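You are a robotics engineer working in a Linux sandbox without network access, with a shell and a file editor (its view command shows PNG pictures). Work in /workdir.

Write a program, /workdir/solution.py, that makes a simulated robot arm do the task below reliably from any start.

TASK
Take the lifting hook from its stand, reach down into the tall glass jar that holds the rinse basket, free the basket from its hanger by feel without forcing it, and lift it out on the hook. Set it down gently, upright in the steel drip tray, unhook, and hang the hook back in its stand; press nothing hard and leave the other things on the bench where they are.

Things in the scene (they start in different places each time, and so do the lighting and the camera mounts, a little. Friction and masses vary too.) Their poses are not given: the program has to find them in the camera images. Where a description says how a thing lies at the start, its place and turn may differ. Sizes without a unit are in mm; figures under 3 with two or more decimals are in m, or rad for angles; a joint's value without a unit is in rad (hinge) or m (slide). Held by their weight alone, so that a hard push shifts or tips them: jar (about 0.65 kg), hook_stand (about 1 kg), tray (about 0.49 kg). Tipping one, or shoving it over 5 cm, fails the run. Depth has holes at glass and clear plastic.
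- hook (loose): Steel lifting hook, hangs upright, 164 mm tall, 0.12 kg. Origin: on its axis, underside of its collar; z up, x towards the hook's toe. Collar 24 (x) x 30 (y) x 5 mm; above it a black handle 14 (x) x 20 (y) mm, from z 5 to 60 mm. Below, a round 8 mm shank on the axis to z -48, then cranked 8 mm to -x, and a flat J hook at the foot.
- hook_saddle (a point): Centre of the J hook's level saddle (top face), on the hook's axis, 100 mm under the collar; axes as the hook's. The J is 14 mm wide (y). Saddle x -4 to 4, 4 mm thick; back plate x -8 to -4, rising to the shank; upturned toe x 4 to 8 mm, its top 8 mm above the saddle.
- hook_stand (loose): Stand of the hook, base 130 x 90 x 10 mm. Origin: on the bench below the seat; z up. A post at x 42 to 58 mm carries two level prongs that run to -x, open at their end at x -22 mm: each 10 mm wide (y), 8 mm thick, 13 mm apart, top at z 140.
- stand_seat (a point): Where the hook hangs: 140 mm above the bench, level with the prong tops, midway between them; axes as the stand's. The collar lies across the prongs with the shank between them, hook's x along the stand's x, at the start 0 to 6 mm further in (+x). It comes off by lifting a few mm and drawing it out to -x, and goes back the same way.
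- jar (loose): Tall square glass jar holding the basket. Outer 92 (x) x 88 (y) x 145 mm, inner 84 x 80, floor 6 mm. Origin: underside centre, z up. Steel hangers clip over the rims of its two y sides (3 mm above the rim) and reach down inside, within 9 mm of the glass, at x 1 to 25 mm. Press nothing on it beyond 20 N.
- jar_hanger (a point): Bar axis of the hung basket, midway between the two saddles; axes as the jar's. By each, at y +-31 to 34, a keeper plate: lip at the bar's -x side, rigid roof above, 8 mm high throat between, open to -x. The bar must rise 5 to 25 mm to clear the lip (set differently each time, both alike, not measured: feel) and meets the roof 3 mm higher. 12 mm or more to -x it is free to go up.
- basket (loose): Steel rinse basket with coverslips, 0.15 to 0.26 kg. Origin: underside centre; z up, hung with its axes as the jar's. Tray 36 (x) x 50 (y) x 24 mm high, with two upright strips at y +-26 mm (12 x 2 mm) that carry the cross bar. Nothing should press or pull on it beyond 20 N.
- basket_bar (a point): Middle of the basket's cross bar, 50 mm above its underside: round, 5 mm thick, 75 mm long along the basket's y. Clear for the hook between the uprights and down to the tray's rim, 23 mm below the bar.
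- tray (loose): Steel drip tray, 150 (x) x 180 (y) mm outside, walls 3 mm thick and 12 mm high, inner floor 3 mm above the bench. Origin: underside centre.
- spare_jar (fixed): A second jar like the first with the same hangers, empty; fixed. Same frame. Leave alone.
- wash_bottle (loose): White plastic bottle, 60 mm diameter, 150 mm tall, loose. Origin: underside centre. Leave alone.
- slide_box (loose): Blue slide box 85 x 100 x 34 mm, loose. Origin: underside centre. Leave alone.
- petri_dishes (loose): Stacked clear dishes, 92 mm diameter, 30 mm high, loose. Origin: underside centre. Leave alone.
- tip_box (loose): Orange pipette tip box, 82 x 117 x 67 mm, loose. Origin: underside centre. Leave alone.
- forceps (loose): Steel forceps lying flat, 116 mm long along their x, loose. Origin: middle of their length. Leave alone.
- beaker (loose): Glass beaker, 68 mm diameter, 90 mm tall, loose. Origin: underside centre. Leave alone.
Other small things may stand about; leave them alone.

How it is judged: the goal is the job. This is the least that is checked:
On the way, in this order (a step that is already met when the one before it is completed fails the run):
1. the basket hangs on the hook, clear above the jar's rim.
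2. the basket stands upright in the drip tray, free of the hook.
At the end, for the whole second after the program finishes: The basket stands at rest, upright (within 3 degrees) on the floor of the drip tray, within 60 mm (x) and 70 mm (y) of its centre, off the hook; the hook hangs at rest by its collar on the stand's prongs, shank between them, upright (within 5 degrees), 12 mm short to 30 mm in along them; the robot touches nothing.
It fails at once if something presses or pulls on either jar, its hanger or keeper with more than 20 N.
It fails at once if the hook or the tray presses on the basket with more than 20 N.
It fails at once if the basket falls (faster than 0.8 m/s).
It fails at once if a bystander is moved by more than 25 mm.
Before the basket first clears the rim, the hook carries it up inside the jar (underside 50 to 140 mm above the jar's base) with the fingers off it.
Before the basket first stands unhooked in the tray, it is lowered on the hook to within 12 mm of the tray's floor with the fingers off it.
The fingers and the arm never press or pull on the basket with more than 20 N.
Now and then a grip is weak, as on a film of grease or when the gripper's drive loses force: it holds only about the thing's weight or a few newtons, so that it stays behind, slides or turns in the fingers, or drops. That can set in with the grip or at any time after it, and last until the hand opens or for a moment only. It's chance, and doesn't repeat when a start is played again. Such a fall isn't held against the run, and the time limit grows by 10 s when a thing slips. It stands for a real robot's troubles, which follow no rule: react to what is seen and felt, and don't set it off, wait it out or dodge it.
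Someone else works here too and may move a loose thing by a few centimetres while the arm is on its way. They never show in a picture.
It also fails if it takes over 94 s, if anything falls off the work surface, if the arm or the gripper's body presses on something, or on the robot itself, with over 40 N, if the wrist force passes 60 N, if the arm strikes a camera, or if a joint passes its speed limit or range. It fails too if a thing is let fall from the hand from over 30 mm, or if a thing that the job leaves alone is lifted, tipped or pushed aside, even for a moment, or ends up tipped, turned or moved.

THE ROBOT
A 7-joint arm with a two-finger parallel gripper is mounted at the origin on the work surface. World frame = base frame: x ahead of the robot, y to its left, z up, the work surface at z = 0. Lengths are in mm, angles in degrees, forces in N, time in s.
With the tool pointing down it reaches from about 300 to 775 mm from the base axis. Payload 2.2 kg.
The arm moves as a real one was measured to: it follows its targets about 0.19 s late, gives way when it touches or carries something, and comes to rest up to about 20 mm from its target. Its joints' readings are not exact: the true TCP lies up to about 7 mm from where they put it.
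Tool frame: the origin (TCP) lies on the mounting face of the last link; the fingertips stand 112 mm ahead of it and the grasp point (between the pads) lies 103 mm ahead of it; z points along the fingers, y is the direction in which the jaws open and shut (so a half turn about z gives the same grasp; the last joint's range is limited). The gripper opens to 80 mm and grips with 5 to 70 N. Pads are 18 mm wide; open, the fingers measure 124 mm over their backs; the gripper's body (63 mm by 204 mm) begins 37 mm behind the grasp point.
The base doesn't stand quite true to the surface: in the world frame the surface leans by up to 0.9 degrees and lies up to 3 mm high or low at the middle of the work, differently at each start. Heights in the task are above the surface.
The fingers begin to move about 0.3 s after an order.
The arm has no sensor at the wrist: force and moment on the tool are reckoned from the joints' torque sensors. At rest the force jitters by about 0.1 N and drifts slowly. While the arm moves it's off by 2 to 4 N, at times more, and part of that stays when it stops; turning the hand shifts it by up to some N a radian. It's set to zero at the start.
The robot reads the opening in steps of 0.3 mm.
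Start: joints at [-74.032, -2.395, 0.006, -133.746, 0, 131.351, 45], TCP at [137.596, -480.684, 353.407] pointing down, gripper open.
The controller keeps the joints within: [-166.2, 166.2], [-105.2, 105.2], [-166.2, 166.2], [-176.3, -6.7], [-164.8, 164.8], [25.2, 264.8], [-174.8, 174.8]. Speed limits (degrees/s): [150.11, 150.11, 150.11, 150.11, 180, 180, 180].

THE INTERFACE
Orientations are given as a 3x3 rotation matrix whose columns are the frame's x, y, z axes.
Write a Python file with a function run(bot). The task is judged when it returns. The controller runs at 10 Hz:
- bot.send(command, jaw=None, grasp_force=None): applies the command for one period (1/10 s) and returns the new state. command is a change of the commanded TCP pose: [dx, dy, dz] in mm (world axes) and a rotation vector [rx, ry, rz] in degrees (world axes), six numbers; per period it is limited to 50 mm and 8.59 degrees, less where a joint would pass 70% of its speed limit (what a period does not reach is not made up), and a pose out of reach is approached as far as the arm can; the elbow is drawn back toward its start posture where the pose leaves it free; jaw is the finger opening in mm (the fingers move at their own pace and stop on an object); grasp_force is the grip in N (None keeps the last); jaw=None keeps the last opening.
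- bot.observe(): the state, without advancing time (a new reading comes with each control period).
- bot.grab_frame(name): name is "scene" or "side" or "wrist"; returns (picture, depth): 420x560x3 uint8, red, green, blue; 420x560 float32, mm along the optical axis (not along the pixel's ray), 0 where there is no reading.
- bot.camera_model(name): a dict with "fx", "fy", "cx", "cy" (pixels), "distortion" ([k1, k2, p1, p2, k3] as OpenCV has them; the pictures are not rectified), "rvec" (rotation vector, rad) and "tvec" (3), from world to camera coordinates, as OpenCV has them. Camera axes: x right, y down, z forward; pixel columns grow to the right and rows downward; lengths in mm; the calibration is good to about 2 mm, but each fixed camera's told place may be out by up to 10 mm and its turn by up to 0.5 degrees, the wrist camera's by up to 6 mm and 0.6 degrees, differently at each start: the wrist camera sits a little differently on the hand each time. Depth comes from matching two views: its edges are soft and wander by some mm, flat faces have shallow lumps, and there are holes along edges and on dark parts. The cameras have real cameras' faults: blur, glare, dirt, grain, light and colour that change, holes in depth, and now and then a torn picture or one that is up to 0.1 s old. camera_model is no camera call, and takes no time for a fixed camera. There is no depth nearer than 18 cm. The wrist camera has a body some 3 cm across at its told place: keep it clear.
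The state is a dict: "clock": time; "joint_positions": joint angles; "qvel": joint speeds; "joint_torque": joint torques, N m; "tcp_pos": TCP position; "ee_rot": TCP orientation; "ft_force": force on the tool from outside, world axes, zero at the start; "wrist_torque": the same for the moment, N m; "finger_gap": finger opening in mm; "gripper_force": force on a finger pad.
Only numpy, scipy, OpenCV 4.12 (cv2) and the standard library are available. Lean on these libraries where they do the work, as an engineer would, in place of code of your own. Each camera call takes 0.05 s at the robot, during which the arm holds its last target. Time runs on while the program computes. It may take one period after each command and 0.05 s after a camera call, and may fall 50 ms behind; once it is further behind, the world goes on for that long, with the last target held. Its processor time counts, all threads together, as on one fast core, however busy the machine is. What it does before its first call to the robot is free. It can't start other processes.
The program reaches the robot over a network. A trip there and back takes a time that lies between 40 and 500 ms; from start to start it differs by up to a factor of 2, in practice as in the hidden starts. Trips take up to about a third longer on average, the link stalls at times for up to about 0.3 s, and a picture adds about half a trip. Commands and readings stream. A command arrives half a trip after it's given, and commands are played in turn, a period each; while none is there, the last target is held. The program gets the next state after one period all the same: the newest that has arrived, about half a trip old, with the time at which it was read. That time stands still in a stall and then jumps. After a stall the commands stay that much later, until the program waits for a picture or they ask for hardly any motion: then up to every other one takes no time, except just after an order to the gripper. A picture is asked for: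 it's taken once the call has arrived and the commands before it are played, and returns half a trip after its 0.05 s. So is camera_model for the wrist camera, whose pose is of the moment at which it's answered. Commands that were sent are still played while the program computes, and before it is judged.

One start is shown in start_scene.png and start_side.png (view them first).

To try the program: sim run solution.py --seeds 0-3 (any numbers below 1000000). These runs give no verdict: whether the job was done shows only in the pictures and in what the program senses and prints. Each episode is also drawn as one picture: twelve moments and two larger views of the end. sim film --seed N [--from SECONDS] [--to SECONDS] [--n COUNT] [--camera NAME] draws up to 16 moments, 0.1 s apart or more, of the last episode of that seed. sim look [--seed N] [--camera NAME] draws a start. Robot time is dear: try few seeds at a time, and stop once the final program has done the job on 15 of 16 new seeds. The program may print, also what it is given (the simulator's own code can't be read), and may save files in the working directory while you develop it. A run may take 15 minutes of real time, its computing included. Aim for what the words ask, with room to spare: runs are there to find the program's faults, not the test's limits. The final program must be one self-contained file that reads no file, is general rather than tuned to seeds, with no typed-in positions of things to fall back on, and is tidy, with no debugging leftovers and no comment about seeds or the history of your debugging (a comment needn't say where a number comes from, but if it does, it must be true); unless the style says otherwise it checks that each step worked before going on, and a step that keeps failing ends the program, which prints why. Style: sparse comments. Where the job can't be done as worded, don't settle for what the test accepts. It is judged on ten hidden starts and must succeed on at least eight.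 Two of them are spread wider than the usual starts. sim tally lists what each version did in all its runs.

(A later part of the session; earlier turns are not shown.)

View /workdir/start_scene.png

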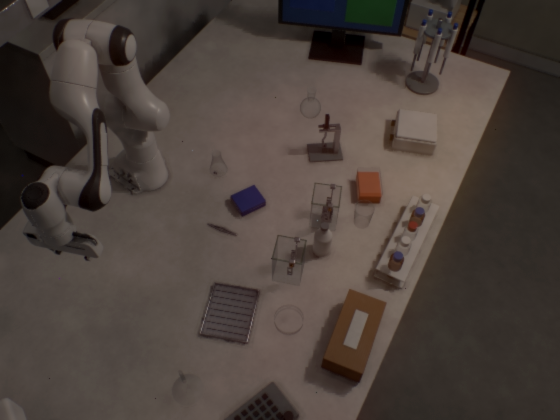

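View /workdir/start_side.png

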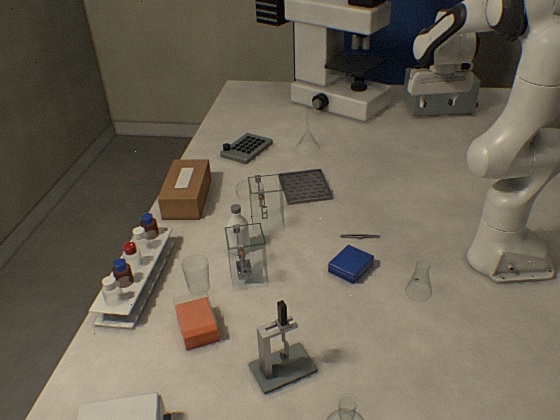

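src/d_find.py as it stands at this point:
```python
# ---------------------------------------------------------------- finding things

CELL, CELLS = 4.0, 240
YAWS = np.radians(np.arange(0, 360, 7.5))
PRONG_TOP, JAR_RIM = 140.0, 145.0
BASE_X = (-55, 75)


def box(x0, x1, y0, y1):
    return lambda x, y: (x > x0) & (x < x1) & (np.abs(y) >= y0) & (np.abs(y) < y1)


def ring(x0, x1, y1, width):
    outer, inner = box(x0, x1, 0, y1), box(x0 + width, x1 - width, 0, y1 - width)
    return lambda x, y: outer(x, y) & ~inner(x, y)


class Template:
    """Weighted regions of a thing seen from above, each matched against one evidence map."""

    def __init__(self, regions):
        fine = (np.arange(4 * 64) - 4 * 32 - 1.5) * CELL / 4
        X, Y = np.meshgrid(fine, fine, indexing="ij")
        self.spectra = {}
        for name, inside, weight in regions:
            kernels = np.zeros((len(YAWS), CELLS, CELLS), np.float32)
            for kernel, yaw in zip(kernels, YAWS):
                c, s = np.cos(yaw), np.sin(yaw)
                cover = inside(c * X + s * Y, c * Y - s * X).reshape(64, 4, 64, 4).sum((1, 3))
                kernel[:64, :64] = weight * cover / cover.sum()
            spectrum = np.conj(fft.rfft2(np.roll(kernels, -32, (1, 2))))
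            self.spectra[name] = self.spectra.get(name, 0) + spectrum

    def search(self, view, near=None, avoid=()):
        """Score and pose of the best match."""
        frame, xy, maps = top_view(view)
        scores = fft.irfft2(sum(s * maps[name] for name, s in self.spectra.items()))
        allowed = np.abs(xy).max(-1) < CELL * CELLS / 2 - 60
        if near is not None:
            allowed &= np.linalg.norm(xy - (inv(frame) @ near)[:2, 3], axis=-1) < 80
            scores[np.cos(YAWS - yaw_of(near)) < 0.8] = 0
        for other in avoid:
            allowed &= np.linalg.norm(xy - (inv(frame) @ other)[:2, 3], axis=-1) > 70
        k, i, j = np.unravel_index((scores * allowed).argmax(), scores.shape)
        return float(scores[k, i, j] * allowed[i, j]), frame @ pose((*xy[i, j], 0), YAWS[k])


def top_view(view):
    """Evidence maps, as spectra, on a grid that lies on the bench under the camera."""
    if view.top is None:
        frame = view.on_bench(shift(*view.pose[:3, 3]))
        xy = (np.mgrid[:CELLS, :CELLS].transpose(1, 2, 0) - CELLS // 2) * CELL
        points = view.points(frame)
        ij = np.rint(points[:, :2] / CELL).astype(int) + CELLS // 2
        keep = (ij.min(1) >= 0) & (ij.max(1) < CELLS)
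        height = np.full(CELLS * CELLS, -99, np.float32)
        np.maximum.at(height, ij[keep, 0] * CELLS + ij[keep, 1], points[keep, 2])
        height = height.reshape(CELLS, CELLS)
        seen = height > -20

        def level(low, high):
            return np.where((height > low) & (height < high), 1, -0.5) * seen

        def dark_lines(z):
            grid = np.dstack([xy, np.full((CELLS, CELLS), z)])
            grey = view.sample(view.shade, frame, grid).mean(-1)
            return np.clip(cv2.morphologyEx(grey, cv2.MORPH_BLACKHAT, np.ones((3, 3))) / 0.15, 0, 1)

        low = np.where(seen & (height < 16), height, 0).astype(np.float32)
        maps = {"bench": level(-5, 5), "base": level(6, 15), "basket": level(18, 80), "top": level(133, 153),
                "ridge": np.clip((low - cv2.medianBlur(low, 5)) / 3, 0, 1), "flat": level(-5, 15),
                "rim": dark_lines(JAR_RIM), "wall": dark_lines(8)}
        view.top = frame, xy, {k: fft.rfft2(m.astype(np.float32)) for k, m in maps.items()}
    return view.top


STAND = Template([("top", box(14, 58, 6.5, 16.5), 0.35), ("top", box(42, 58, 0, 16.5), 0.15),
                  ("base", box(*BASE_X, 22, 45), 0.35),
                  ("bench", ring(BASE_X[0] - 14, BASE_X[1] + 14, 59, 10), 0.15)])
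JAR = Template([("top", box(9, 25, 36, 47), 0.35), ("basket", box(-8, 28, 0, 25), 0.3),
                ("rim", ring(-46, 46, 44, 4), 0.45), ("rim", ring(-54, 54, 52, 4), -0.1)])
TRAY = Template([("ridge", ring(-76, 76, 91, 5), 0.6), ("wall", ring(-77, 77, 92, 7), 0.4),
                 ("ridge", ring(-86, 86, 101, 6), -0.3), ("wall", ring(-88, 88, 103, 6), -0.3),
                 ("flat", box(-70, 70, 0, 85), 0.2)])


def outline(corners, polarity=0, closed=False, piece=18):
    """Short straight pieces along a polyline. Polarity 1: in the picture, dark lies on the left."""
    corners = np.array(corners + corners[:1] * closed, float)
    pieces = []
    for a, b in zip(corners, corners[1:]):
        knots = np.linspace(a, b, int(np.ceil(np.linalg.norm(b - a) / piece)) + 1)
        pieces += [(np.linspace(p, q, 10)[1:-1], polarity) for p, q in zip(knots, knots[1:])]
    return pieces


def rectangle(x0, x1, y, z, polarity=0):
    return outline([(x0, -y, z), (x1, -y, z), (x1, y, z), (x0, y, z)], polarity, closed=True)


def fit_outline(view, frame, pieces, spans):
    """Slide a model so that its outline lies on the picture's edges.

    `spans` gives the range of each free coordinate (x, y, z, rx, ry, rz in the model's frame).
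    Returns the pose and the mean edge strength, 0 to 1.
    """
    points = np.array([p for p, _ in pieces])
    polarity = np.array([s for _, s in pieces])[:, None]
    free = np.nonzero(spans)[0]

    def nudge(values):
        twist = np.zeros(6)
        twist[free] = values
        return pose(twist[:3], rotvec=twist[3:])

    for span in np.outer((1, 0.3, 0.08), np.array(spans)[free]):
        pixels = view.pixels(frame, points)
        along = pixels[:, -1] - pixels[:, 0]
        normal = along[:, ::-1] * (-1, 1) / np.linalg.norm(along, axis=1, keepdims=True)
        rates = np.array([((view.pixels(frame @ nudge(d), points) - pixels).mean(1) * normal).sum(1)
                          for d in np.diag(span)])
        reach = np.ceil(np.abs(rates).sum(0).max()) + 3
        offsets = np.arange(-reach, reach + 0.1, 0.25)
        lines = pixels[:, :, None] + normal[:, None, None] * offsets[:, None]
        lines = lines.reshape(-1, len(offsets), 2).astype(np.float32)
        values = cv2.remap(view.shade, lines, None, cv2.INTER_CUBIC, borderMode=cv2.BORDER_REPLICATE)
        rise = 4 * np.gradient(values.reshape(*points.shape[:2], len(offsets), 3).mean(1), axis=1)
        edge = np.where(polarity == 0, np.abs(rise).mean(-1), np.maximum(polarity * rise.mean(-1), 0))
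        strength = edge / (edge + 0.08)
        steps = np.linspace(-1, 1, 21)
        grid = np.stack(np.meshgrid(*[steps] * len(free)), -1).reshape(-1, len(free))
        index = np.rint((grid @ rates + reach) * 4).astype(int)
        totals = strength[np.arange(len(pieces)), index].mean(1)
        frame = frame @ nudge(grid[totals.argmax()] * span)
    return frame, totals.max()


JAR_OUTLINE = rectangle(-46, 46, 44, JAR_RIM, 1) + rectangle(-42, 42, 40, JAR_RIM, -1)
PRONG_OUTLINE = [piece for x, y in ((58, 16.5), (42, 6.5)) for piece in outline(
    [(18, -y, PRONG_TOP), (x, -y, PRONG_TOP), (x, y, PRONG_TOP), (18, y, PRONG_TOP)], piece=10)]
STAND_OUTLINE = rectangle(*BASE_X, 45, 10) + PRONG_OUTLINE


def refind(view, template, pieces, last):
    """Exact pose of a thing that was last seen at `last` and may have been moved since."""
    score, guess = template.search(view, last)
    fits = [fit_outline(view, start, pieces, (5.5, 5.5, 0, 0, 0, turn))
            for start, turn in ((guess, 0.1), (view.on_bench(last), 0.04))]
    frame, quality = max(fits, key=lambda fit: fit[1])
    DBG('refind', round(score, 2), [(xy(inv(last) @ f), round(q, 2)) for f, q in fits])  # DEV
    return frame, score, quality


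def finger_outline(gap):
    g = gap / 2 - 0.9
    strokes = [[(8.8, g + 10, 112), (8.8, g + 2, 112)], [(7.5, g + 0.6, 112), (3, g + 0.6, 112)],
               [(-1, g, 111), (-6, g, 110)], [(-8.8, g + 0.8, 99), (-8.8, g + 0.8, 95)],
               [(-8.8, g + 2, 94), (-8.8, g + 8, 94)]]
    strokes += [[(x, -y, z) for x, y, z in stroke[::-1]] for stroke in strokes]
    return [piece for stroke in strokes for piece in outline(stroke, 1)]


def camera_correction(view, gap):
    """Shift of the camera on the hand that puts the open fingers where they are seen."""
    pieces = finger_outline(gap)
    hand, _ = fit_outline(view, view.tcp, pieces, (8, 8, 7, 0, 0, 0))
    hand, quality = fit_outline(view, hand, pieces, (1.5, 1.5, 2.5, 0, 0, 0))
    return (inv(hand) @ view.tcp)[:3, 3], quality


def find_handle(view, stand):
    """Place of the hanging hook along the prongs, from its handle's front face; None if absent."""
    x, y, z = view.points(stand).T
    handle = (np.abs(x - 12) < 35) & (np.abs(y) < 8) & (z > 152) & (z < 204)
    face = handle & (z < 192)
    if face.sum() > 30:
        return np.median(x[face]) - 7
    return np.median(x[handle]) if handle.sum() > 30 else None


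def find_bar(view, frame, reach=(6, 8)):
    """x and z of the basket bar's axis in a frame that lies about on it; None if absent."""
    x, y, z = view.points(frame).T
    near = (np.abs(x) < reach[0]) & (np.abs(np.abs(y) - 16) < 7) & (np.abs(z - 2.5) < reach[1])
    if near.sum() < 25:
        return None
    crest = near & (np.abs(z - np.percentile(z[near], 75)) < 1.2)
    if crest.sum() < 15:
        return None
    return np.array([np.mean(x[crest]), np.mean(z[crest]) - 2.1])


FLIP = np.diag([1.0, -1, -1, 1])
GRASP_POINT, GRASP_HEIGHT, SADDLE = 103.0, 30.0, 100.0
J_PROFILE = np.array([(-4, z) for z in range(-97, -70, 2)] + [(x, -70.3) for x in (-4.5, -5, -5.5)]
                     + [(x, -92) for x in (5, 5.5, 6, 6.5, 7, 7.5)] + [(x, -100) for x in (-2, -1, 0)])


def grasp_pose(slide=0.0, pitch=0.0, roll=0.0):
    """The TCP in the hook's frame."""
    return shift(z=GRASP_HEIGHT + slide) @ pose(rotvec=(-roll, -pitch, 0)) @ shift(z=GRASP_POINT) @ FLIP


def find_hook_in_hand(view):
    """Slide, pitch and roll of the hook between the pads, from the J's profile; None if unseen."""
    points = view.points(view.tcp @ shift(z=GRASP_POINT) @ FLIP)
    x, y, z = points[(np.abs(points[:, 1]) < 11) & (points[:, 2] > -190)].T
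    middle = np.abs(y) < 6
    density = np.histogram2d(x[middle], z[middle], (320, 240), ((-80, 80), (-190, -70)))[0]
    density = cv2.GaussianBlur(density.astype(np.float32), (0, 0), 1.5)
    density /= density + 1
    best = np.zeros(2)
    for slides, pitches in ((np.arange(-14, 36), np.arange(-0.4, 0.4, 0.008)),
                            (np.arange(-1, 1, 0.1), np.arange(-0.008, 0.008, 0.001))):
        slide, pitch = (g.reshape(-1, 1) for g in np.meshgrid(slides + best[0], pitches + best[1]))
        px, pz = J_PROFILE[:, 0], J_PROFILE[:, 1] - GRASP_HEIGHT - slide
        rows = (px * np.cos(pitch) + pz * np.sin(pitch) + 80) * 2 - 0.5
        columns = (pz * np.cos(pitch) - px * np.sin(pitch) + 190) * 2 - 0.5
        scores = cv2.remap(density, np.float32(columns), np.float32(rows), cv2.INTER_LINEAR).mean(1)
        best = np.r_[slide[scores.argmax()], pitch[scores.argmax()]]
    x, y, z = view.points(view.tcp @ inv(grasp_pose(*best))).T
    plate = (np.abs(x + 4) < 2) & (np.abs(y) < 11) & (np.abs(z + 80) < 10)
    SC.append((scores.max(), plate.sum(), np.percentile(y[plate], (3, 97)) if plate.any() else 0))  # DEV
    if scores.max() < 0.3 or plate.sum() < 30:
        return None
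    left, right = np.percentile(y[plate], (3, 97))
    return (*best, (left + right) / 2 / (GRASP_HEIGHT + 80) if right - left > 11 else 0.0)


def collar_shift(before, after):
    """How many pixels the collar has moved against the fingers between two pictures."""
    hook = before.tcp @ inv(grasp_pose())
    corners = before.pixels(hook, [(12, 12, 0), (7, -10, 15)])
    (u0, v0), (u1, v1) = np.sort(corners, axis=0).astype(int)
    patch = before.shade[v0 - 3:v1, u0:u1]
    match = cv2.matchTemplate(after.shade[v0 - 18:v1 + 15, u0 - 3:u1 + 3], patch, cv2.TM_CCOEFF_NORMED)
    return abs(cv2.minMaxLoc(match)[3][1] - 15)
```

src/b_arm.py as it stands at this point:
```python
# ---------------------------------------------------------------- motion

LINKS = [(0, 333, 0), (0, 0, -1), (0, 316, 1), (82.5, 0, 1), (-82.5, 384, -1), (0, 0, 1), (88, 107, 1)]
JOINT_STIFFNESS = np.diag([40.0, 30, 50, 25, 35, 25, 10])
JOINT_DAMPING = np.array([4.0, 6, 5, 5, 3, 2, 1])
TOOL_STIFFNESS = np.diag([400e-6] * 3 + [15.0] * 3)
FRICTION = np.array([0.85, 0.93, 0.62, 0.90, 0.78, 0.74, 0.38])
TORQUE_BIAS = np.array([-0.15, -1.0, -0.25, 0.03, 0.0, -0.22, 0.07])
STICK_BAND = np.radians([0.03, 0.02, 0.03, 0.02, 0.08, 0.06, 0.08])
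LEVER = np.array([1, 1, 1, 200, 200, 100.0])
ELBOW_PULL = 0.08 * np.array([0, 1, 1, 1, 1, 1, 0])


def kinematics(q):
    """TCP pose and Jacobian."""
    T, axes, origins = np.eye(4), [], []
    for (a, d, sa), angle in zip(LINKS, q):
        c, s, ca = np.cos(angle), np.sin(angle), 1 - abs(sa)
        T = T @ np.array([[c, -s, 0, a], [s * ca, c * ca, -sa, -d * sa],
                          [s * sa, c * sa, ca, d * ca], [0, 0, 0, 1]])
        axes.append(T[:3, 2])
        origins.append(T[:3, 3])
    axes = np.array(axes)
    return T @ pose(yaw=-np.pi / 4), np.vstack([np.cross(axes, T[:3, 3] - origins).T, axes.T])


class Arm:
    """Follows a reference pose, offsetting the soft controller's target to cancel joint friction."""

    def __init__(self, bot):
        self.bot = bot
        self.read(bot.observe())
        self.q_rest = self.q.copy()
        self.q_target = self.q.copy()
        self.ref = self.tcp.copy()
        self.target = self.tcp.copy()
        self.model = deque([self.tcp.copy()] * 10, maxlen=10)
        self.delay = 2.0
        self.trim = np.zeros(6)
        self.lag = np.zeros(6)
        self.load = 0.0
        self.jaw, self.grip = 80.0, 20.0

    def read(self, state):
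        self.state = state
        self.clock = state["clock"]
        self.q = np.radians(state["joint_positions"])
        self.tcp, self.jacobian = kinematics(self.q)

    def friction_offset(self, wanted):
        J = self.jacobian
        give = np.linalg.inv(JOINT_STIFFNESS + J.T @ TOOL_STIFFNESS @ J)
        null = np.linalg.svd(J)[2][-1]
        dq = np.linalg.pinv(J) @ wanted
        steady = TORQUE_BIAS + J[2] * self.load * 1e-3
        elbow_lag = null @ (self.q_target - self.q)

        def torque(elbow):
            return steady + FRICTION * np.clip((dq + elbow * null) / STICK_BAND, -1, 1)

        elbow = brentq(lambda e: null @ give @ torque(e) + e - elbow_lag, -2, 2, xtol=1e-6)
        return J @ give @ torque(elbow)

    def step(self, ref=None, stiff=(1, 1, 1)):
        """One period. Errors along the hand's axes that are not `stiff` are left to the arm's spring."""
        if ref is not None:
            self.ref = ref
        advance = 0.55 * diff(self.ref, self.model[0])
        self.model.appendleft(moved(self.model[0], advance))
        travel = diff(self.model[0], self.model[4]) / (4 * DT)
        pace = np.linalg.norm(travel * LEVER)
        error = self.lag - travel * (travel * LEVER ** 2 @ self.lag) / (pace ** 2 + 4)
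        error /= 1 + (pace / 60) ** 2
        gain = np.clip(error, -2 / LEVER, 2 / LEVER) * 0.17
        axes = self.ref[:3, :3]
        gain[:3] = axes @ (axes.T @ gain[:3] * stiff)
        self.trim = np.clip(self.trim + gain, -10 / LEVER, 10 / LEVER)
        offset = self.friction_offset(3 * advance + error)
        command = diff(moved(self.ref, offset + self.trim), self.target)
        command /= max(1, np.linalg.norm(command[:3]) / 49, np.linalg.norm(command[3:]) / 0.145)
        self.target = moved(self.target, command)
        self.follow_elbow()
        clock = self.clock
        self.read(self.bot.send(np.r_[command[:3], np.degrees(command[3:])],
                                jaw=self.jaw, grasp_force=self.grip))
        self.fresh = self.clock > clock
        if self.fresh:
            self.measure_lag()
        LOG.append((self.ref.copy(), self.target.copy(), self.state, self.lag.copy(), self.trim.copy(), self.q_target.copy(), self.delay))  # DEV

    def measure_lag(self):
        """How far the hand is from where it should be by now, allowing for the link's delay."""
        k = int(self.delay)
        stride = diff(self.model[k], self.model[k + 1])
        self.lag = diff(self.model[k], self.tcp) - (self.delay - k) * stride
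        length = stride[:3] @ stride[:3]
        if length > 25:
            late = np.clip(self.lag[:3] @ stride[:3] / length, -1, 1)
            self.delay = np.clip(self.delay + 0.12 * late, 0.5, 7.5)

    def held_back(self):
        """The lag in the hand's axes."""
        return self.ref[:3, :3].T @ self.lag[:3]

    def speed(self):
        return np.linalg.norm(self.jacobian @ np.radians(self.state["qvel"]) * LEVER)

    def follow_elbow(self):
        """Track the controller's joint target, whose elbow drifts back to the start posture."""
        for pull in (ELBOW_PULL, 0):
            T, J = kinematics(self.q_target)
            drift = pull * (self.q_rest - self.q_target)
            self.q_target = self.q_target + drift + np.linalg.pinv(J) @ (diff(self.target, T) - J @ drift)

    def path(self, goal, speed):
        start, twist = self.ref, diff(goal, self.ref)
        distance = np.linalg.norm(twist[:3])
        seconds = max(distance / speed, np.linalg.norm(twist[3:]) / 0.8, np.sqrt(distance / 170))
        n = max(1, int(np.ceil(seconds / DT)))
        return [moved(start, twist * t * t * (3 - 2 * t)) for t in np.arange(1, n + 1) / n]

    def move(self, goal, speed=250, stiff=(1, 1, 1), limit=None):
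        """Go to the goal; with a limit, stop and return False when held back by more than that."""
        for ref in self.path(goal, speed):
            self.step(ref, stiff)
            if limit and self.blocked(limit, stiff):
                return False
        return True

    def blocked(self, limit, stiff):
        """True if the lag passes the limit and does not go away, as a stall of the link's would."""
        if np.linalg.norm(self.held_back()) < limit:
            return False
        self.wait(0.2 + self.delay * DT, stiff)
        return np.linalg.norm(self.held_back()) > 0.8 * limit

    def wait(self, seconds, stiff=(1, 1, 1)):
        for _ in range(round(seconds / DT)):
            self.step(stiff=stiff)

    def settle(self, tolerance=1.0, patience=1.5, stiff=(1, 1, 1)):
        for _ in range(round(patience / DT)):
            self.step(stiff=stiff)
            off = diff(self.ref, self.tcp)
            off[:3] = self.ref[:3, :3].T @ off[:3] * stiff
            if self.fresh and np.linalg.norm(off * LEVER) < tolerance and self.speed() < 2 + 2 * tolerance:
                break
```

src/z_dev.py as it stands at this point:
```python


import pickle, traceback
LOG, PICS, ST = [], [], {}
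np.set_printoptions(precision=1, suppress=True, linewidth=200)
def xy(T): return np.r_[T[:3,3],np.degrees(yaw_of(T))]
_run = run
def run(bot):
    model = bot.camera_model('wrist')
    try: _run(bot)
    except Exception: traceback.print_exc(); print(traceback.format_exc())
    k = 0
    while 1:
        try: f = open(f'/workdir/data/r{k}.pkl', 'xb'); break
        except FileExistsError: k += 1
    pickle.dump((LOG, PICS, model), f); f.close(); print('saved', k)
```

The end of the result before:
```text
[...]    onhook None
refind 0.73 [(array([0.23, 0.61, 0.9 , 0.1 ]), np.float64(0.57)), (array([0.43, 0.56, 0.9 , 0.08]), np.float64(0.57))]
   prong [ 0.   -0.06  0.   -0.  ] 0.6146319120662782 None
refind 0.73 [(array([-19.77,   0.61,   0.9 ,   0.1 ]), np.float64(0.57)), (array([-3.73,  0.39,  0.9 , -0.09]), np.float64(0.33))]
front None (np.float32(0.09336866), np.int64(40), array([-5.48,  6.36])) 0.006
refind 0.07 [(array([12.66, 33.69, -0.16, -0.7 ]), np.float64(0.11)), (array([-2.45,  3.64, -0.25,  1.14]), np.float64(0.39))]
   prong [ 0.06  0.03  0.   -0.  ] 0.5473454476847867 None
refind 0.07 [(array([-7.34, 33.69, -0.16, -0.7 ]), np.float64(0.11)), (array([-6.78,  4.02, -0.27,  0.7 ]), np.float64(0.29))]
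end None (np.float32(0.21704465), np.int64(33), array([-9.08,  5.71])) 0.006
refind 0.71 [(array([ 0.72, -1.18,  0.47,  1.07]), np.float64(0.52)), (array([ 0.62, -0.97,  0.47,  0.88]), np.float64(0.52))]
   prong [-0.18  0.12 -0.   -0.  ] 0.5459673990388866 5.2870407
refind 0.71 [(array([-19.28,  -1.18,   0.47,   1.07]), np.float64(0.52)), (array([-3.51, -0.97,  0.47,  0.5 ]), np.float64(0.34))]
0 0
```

```bash
cd /workdir; python3 - <<'E'
s=open('src/d_find.py').read()
a=s.index("def refind");b=s.index("def finger_outline")
s=s[:a]+'''def recheck(view, pieces, last):
    """Exact pose of a thing seen from close by; None if it is no longer where it was."""
    last = view.on_bench(last)
    frame, quality = fit_outline(view, last, pieces, (7, 7, 0, 0, 0, 0.03))
    rivals = [fit_outline(view, frame @ shift(x, y), pieces, (6, 6, 0, 0, 0, 0), zooms=(1,))[1]
              for x in range(-36, 37, 12) for y in range(-36, 37, 12) if x or y]
    DBG('recheck', xy(inv(last) @ frame), round(quality, 2), round(max(rivals), 2))  # DEV
    return frame if quality > max(*rivals, 0.15) else None


'''+s[b:]
s=s.replace("def fit_outline(view, frame, pieces, spans):","def fit_outline(view, frame, pieces, spans, zooms=(1, 0.3, 0.08)):").replace("np.outer((1, 0.3, 0.08),","np.outer(zooms,")
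open('src/d_find.py','w').write(s)
s=open('src/b_arm.py').read()
s=s.replace('''        if np.linalg.norm(self.held_back()) < limit:
            return False
''','''        pace = np.linalg.norm(diff(self.model[2], self.model[3])[:3]) / DT
        if np.linalg.norm(self.held_back()) < limit or self.speed() > 3 + 0.5 * pace:
            return False
''')
s=s.replace('''        clock = self.clock
''','''        clock = self.clock
''')
open('src/b_arm.py','w').write(s)
E
cat > src/e_task.py <<'E'
# ---------------------------------------------------------------- the job

HOOK_WEIGHT, BASKET_WEIGHT = 1.2, 2.0
HANDLE_WIDTH, BAR_RADIUS = 20.0, 2.5
BAR_IN_JAR = shift(10, 0, 71.5)
BAR_IN_TRAY = 3 + 50.0
SAFE_HEIGHT = 176.0     # of the saddle, for the hook to pass over everything on the bench
BESIDE, BELOW = -17.0, -13.5     # the saddle's way past the bar and under it
OFF_PRONGS = -44.0
SOFT_X, SOFT_Z, SOFT_XZ = (0, 1, 1), (1, 1, 0), (0, 1, 0)


class Retry(Failure):
    """A step did not work, but the hand has been brought clear and may try again."""


class Slipped(Retry):
    """The hook has moved between the fingers."""


class Job:
    def __init__(self, bot):
        self.bot = bot
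        self.arm = Arm(bot)
        self.camera = Camera(bot.camera_model("wrist"), self.arm.tcp)
        self.grasp = grasp_pose()
        self.holding = False
        self.first_hold = None
        self.empty_jars = []
        self.stand = self.jar = self.tray = None

    def say(self, text):
        print(f"{self.arm.clock:5.1f} s  {text}")

    def attempt(self, step, tries=3):
        for _ in range(tries):
            try:
                return step()
            except Slipped as problem:
                self.say(f"{problem}; taking a new grip")
                self.attempt(self.hang_hook)
                self.attempt(self.take_hook)
            except Retry as problem:
                self.say(problem)
        raise Failure(f"{step.__name__.replace('_', ' ')} did not work in {tries} tries")

    # -- looking

    def look(self, tolerance=None, tag=''):
        if tolerance:
            self.arm.settle(tolerance)
        frame = self.bot.grab_frame("wrist")
        self.arm.read(self.bot.observe())
        PICS.append((tag, frame, self.arm.state, self.camera.mount.copy(), self.grasp.copy(), dict(stand=self.stand, jar=self.jar, tray=self.tray)))  # DEV
        if self.holding and self.arm.state["finger_gap"] < HANDLE_WIDTH - 5:
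            raise Failure("the hook has dropped out of the fingers")
        return View(self.camera, frame, self.arm.tcp)

    def track_hook(self, view):
        """Update the grasp from the picture; returns how far the saddle has moved since last seen."""
        found = find_hook_in_hand(view)
        DBG('hook', found and np.array(found) * [1, 130, 130], SC[-1])  # DEV
        if found is None:
            return 0.0
        before, self.grasp = self.grasp, grasp_pose(*found)
        return np.linalg.norm(apply(self.grasp @ inv(before), (0, 0, -SADDLE)) + (0, 0, SADDLE))

    def hand_for(self, frame, x=0.0, z=0.0):
        """The TCP pose that puts the hook's saddle at (x, 0, z) of a frame."""
        return frame @ shift(x, 0, z + SADDLE) @ self.grasp

    def go_over(self, frame, x, z=SAFE_HEIGHT, speed=280):
        self.arm.move(self.hand_for(frame, x, z), speed)

    def survey(self):
        """Sweep the bench from above until the stand, the jar and the tray have all been seen."""
        views, best = [], {template: (0, None) for template in (STAND, JAR, TRAY)}
        for x, y in ((480, -90), (480, 240), (560, 0), (400, -350), (400, 420)):
            self.arm.move(shift(x, y, 590) @ FLIP @ pose(rotvec=(0, 0.2, 0)), 320)
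            self.arm.settle(10, 0.6)
            views.append(self.look(tag='survey'))
            for template in best:
                best[template] = max(best[template], template.search(views[-1], avoid=self.empty_jars),
                                     key=lambda match: match[0])
            DBG([(round(s, 2), xy(T)) for s, T in best.values()])  # DEV
            if len(views) > 1 and all(score > template.good for template, (score, _) in best.items()):
                break
        if any(score < 0.7 * template.good for template, (score, _) in best.items()):
            raise Failure("could not find the stand, the jar with the basket and the tray")
        self.stand, self.jar, self.tray = (frame for _, frame in best.values())
        return views

    def calibrate(self, views):
        fits = [camera_correction(view, self.arm.state["finger_gap"]) for view in views]
        DBG(fits)  # DEV
        correction, quality = max(fits, key=lambda fit: fit[1])
        if quality < 0.25:
            raise Failure("the fingers are not to be made out in the wrist picture")
        self.camera.mount = shift(*correction) @ self.camera.mount

    def find_from_above(self, name, template, pieces, frame, x):
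        for _ in range(3):
            self.go_over(frame, x)
            view = self.look(2.5, name)
            score, found = template.search(view, frame)
            DBG(name, round(score, 2))  # DEV
            if score > 0.7 * template.good:
                last = frame
                frame, quality = fit_outline(view, found, pieces, (5.5, 5.5, 0, 0, 0, 0.1))
                DBG(xy(frame), round(quality, 2))  # DEV
                if quality > 0.2 and np.linalg.norm(diff(frame, last)[:2]) < 45:
                    return view, frame
        raise Failure(f"the {name} is not to be found where it was")

    def recheck_stand(self, view):
        stand = recheck(view, STAND_OUTLINE, self.stand)
        if stand is not None:
            self.stand = fit_outline(view, stand, PRONG_OUTLINE, (2, 2, 0, 0, 0, 0))[0]
        return stand is not None

    def rise(self, speed=150):
        """Straight up until the hook is over everything."""
        saddle = apply(self.arm.ref @ inv(self.grasp), (0, 0, -SADDLE))
        self.arm.move(shift(z=max(SAFE_HEIGHT + 8 - saddle[2], 0)) @ self.arm.ref, speed)

    def back_out(self, why):
        self.rise()
        raise Retry(why)

    # -- the hook

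    def on_stand(self, x, lift=0.0):
        return self.stand @ shift(x, 0, PRONG_TOP + lift) @ self.grasp

    def let_go(self):
        self.holding = False
        self.arm.jaw, self.arm.load = 80.0, 0.0
        for _ in range(20):
            self.arm.step(stiff=SOFT_Z)
            if self.arm.state["finger_gap"] > HANDLE_WIDTH + 15:
                return
        raise Failure("the fingers do not open")

    def take_hook(self):
        arm = self.arm
        self.grasp = grasp_pose()
        view, self.stand = self.find_from_above("stand", STAND, STAND_OUTLINE, self.stand, -20)
        x = find_handle(view, self.stand)
        if x is None:
            raise Retry("no hook is seen on the stand")
        if not arm.move(self.on_stand(x), 110, limit=10):
            self.back_out("something is in the way of the fingers")
        if not self.recheck_stand(self.look(1.5, 'pregrasp')):
            self.back_out("the stand has been moved")
        arm.jaw = HANDLE_WIDTH + 14
        arm.move(self.on_stand(x), 30)
        arm.settle(0.8, 0.5)
        arm.jaw, arm.grip = HANDLE_WIDTH - 12, 60.0
        for _ in range(15):
            arm.step()
            if arm.state["gripper_force"] > 30:
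                break
        arm.step()
        gripped = self.look(tag='grasped')
        if abs(arm.state["finger_gap"] - HANDLE_WIDTH) > 2.5 or arm.state["gripper_force"] < 30:
            self.let_go()
            self.back_out("the fingers have no firm hold of the handle")
        arm.load = HOOK_WEIGHT
        arm.move(self.on_stand(x, 8), 30)
        slid = collar_shift(gripped, self.look(2, 'raised'))
        DBG('collar', slid)  # DEV
        if slid > 2:
            arm.move(self.on_stand(x), 30, SOFT_Z)
            self.let_go()
            self.back_out("the hook stays behind in a weak grip")
        self.holding = True
        if not arm.move(self.on_stand(OFF_PRONGS, 8), 70, limit=7):
            raise Failure("the hook is caught on the stand")
        self.rise()
        self.say("holding the hook")

    def hang_hook(self):
        arm = self.arm
        view, self.stand = self.find_from_above("stand", STAND, STAND_OUTLINE, self.stand, OFF_PRONGS)
        self.track_hook(view)
        if not arm.move(self.on_stand(OFF_PRONGS, 7), 100, limit=10):
            self.back_out("something is in the way of the hook")
        view = self.look(1.5, 'front')
        self.track_hook(view)
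        if not self.recheck_stand(view):
            self.back_out("the stand has been moved")
        arm.move(self.on_stand(OFF_PRONGS + 10, 7), 40)
        arm.settle(1.0, 0.5)
        if not arm.move(self.on_stand(8, 7), 40, limit=4.5):
            arm.move(self.on_stand(OFF_PRONGS, 7), 50)
            self.back_out("the shank does not go in between the prongs")
        for lift in np.arange(6, -15, -1.2):
            arm.step(self.on_stand(8, lift), SOFT_Z)
            if lift < 2 and arm.blocked(2.0, SOFT_Z):
                break
        DBG('hung', lift, arm.held_back())  # DEV
        self.let_go()
        self.grasp = grasp_pose()
        self.rise()
        self.go_over(self.stand, -20)
        for _ in range(3):
            view = self.look(4, 'end')
            stand = fit_outline(view, STAND.search(view, self.stand)[1], STAND_OUTLINE, (5.5, 5.5, 0, 0, 0, 0.1))[0]
            x = find_handle(view, stand)
            if x is not None and -12 < x < 30:
                return self.say(f"the hook hangs on its stand, {x:.0f} mm in")
        raise Failure("the hook is not seen hanging on its stand")

    # -- the basket

    def bar_on_hook(self, view):
        """The bar's x and z over the saddle, if it is within the J's reach."""
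        middle = 8.0
        bar = find_bar(view, view.tcp @ inv(self.grasp) @ shift(z=middle - SADDLE), (9, 13))
        DBG('bar on hook', None if bar is None else bar + (0, middle))  # DEV
        return None if bar is None else bar + (0, middle)

    def carries_basket(self, view):
        bar = self.bar_on_hook(view)
        return bar is not None and abs(bar[0]) < 4 and bar[1] < 6.5

    def reach_into_jar(self):
        """Bring the hook down beside the bar; returns the frame of the bar's underside."""
        arm = self.arm
        view, self.jar = self.find_from_above("jar", JAR, JAR_OUTLINE, self.jar, -40)
        self.track_hook(view)
        if find_bar(view, self.jar @ BAR_IN_JAR) is None:
            self.empty_jars.append(self.jar)
            self.survey()
            raise Retry("there was no basket in that jar")
        from_above = self.jar
        arm.move(self.hand_for(self.jar, BAR_IN_JAR[0, 3] + BESIDE, JAR_RIM + 20), 100)
        if not arm.move(self.hand_for(self.jar @ BAR_IN_JAR, BESIDE, 10), 55, limit=6):
            self.back_out("the hook met something on its way into the jar")
        view = self.look(1.5, 'above')
        self.track_hook(view)
        jar = recheck(view, JAR_OUTLINE, self.jar)
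        bar = None if jar is None else find_bar(view, jar @ BAR_IN_JAR)
        DBG('bar', bar)  # DEV
        if bar is None:
            self.back_out("the jar has been moved")
        self.jar = jar
        self.plumb = np.clip((inv(jar) @ from_above)[:2, 3] / (SAFE_HEIGHT - BAR_IN_JAR[2, 3] - 10), -0.035, 0.035)
        bar = jar @ BAR_IN_JAR @ shift(bar[0], 0, bar[1] - BAR_RADIUS)
        if not arm.move(self.hand_for(bar, BESIDE, BELOW), 30, limit=5):
            self.back_out("the hook met something beside the bar")
        view = self.look(1.2, 'beside')
        self.track_hook(view)
        seen = find_bar(view, bar @ shift(z=BAR_RADIUS), (5, 5))
        DBG('bar', seen)  # DEV
        if seen is None:
            self.back_out("the bar is not where it was")
        return bar @ shift(seen[0], 0, seen[1])

    def in_jar(self, bar, x, z):
        """As hand_for, following the way the jar appeared to drift as the hand came down."""
        return self.hand_for(bar @ shift(*self.plumb * (z - BELOW)), x, z)

    def put_back(self, bar, problem):
        """Lower the basket into its hanger, unhook it and leave the jar."""
        arm = self.arm
        arm.move(self.in_jar(bar, 0, 0), 25, SOFT_X, limit=5)
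        arm.load = HOOK_WEIGHT
        arm.move(self.in_jar(bar, 0, BELOW), 25, SOFT_X, limit=5)
        self.track_hook(self.look(2, 'putback'))
        arm.move(self.in_jar(bar, 0, BELOW), 25, SOFT_X, limit=5)
        if not (arm.move(self.in_jar(bar, BESIDE, BELOW), 30, limit=5)
                and arm.move(self.in_jar(bar, BESIDE, 15), 50, limit=6)):
            raise Failure(f"{problem}, and the hook is caught in the jar")
        self.rise(120)
        raise problem

    def check_load(self, bar, view):
        if self.track_hook(view) > 2.0:
            self.put_back(bar, Slipped("the hook slipped under the basket's weight"))
        if not self.carries_basket(view) and not self.carries_basket(self.look(tag='again')):
            self.put_back(bar, Retry("the bar is not on the saddle"))

    def feel_for_roof(self, bar, z):
        """Raise the bar until the keeper's roof stops it; returns the height it stopped at."""
        arm = self.arm
        looked = z
        while z < 37:
            z += 0.9
            arm.step(self.in_jar(bar, 0, z), SOFT_Z)
            if arm.blocked(2.3, SOFT_Z) and arm.held_back()[2] < -1.5:
                return z + arm.held_back()[2]
            if z > looked + 17:
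                looked = z
                self.check_load(bar, self.look(tag='rising'))
        self.check_load(bar, self.look(tag='noroof'))
        self.put_back(bar, Retry("no roof was felt over the bar"))

    def lift_basket(self):
        arm = self.arm
        bar = self.reach_into_jar()
        arm.move(self.in_jar(bar, 0.7, BELOW), 25, SOFT_X)
        arm.settle(1.0, 0.4, SOFT_X)
        arm.move(self.in_jar(bar, 0.7, -2), 20, SOFT_X)
        arm.load = HOOK_WEIGHT + BASKET_WEIGHT
        z = 3.5
        arm.move(self.in_jar(bar, 0, z), 15)
        arm.wait(0.4)
        self.check_load(bar, self.look(0.7, 'lifted'))
        for _ in range(3):
            z = self.feel_for_roof(bar, z)
            arm.move(self.in_jar(bar, 0, z + 0.3), 30, SOFT_Z)
            self.check_load(bar, self.look(tag='roof'))
            self.say(f"felt the roof {z:.1f} mm up")
            if arm.move(self.in_jar(bar, -18, z + 0.3), 15, SOFT_XZ, limit=3.5):
                break
            arm.move(self.in_jar(bar, 0, z), 20, SOFT_XZ)
            arm.settle(1.0, 0.5, SOFT_Z)
        else:
            self.put_back(bar, Retry("the bar does not pass the keeper's throat"))
        arm.settle(1.5, 0.5, SOFT_Z)
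        if not (arm.move(self.in_jar(bar, -18, z + 14), 25, limit=4)
                and arm.move(self.in_jar(bar, -18, 162), 75, limit=7)):
            raise Failure("the basket is caught on its way out of the jar")
        view = self.look(tag='clear')
        self.track_hook(view)
        if not self.carries_basket(view) and not self.carries_basket(self.look(2, 'clear')):
            raise Failure("the basket is not on the hook above the jar")
        self.say("the basket is out of the jar")

    def tray_below(self, view):
        """The middle of the tray, turned as the hand is."""
        score, tray = TRAY.search(view, self.tray)
        DBG('tray', round(score, 2), xy(tray))  # DEV
        if score < 0.6 * TRAY.good:
            return None
        self.tray = tray
        return view.on_bench(pose(tray[:3, 3], yaw_of(self.arm.ref)))

    def set_basket_down(self):
        arm = self.arm
        standing = BAR_IN_TRAY - BAR_RADIUS
        place = pose(self.tray[:3, 3], np.arctan2(self.tray[1, 3], self.tray[0, 3]) / 2)
        self.go_over(place, -20, standing + 178, 220)
        for height in (32, 32, 32, 32):
            view = self.look(3, 'tray')
            self.track_hook(view)
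            found = self.tray_below(view)
            if found is None:
                continue
            low = (inv(found) @ arm.ref @ inv(self.grasp))[2, 3] - SADDLE - standing < 50
            near = np.linalg.norm(diff(found, place)[:2]) < 14
            if low and near:
                place = view.on_bench(place)
                break
            place = found
            if not arm.move(self.hand_for(place, 0, standing + height), 110, limit=10):
                raise Failure("the basket met something over the tray")
        else:
            raise Failure("the tray is not to be found where it was")
        arm.move(self.hand_for(place, 0, standing + 7), 50)
        arm.move(self.hand_for(place, 0, standing - 2), 13, SOFT_X)
        arm.load = HOOK_WEIGHT
        arm.move(self.hand_for(place, 0, standing + BELOW), 25, limit=5)
        for _ in range(3):
            view = self.look(1.5, 'set')
            self.track_hook(view)
            bar = self.bar_on_hook(view)
            if bar is None:
                continue
            place = place @ shift(z=0)
            drop = BAR_RADIUS - BELOW - bar[1]
            if abs(drop) < 3:
                break
            arm.move(arm.ref @ shift(z=drop), 20, limit=5)
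        else:
            raise Failure("the bar has not come free of the hook in the tray")
        arm.move(shift(*place[:3, 0] * (BESIDE + bar[0] - 2)) @ arm.ref, 35)
        arm.settle(2.5, 0.4)
        self.rise()
        for _ in range(3):
            view = self.look(6, 'left')
            bar = find_bar(view, view.on_bench(place) @ shift(z=BAR_IN_TRAY), (14, 6))
            DBG('left', bar)  # DEV
            if bar is not None:
                return self.say("the basket stands in the tray")
        self.say("the basket is not seen standing in the tray")

    def run(self):
        self.calibrate(self.survey())
        self.attempt(self.take_hook)
        self.attempt(self.lift_basket)
        self.set_basket_down()
        self.attempt(self.hang_hook)


def run(bot):
    try:
        Job(bot).run()
    except Failure as why:
        print(f"Stopped: {why}.")
E
python3 - <<'E'
s=open('src/d_find.py').read()
s=s.replace("def __init__(self, regions):\n","def __init__(self, good, regions):\n        self.good = good\n")
s=s.replace('STAND = Template([','STAND = Template(0.55, [').replace('JAR = Template([','JAR = Template(0.7, [').replace('TRAY = Template([','TRAY = Template(0.58, [')
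open('src/d_find.py','w').write(s)
s=open('src/z_dev.py').read()
s=s.replace("LOG, PICS, ST = [], [], {}","LOG, PICS, SC, TXT = [], [], [], []\ndef DBG(*a): TXT.append('   %.1f '%(LOG[-1][2]['clock'])+' '.join(map(str,a)).replace('np.float64','').replace('np.float32','').replace('np.int64','').replace('array',''))")
s=s.replace("print('saved', k)","print('saved', k); open(f'/workdir/data/r{k}.txt','w').write('\\n'.join(TXT)+'\\n')")
open('src/z_dev.py','w').write(s)
E
cat src/*.py > dev.py; sim run dev.py --seeds 0-1,3-4; cat data/r1.txt
```

```text
seed 0: ran (58.52 s, 1.33 s of it while the program computed)
  peaks (forces smoothed over 0.04 s; joint_speed as a share of its limit): {'wrist_N': 6.69, 'joint_speed': 0.31}
  printed:
     14.0 s  holding the hook
     28.4 s  felt the roof 27.6 mm up
     34.3 s  the basket is out of the jar
     44.2 s  the basket stands in the tray
     57.1 s  the hook hangs on its stand, 10 mm in
    saved 4
seed 1: ran (52.84 s, 1.32 s of it while the program computed)
  peaks (forces smoothed over 0.04 s; joint_speed as a share of its limit): {'wrist_N': 5.34, 'joint_speed': 0.36}
  printed:
     13.5 s  holding the hook
     25.4 s  felt the roof 9.0 mm up
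     29.6 s  the basket is out of the jar
     39.6 s  the basket stands in the tray
     51.4 s  the hook hangs on its stand, 9 mm in
    saved 1
seed 3: ran (57.48 s, 1.35 s of it while the program computed)
  peaks (forces smoothed over 0.04 s; joint_speed as a share of its limit): {'wrist_N': 6.5, 'joint_speed': 0.24}; upsets: ['tray was moved 25 mm at 35.6 s']
  printed:
     14.4 s  holding the hook
     27.7 s  felt the roof 10.8 mm up
     32.3 s  the basket is out of the jar
     43.5 s  the basket stands in the tray
     56.0 s  the hook hangs on its stand, 4 mm in
    saved 3
seed 4: ran (56.28 s, 1.27 s of it while the program computed)
  peaks (forces smoothed over 0.04 s; joint_speed as a share of its limit): {'wrist_N': 6.34, 'joint_speed': 0.29}
  printed:
     14.3 s  holding the hook
     27.9 s  felt the roof 19.6 mm up
     32.4 s  the basket is out of the jar
     42.8 s  the basket stands in the tray
     54.8 s  the hook hangs on its stand, 5 mm in
    saved 2
seed 0 drawn, picture: /workdir/pics/film_16_0.png
seed 1 drawn, picture: /workdir/pics/film_16_1.png
seed 3 drawn, picture: /workdir/pics/film_16_3.png
seed 4 drawn, picture: /workdir/pics/film_16_4.png
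4 run
   2.5 [(0.23, ([713. , 179. ,  -2.8, -97.5])), (0.92, ([ 665. , -128.9,    3.5,   22.5])), (0.65, ([ 373. , -248.8,    8.4,   -0. ]))]
   4.7 [(0.8, ([496.6, 365.7,   3.1,  15. ])), (0.92, ([ 665. , -128.9,    3.5,   22.5])), (0.65, ([ 373. , -248.8,    8.4,   -0. ]))]
   4.7 [(([ 2.9,  2.8, -0. ]), (0.5862019801959704)), (([2.8, 2.7, 0.8]), (0.5646974257595055))]
   7.0 stand 0.72
   7.0 [498.1 368.2   3.7  14. ] 0.54
   9.2 recheck [-2.4  2.2  0.   0.4] 0.42 0.34
   11.8 collar 0
   16.0 jar 0.97
   16.0 [ 666.3 -129.9    1.8   20.8] 0.53
   16.0 hook [-0.1 -0.8  1.3] ((0.5981003), (269), ([-5.1,  7.3]))
   18.6 hook [-0.  -0.8  0.8] ((0.6142338), (290), ([-5.8,  7.3]))
   18.6 recheck [ 3.   2.4 -0.   0.1] 0.35 0.23
   18.6 bar [-0.3  0.4]
   20.1 hook [ 0.3 -0.8  1.4] ((0.58836895), (243), ([-5. ,  7.4]))
   20.1 bar [0.6 0.5]
   23.4 hook [-0.1 -0.9  1.1] ((0.5389172), (283), ([-5.4,  7.3]))
   23.4 bar on hook [-1.5  2.6]
   25.2 hook [ 0.2 -0.9  0.9] ((0.5378589), (280), ([-5.7,  7.2]))
   25.2 bar on hook [-1.1  2.6]
   29.5 hook [-0.2 -0.8  1.1] ((0.5359396), (275), ([-5.4,  7.3]))
   29.5 bar on hook [-1.4  2.4]
   32.1 hook [-0.2 -0.9  1.1] ((0.5362067), (275), ([-5.3,  7.1]))
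   32.1 tray 0.64 [ 373.9 -249.6    5.7   -0. ]
   34.3 hook [-0.  -0.8  1.1] ((0.53414905), (278), ([-5.4,  7.3]))
   34.3 tray 0.68 [ 375.1 -247.     5.7   -0. ]
   36.7 hook [-0.1 -0.8 -0.2] ((0.47382876), (293), ([-8.6,  8.3]))
   36.7 bar on hook [-1.4 15.4]
   39.3 left [-3.  -0.5]
   42.8 stand 0.71
   42.8 [497.5 368.8   4.3  14. ] 0.54
   42.8 hook [-0.  -0.8  1. ] ((0.6042386), (271), ([-5.3,  7. ]))
   44.9 hook None ((0.0073333937), (1), ([-5.5, -5.5]))
   44.9 recheck [-1.6  2.8 -0.   0.3] 0.32 0.27
   48.7 hung -6.000000000000002 [-0.1  0.4  5.1]
```

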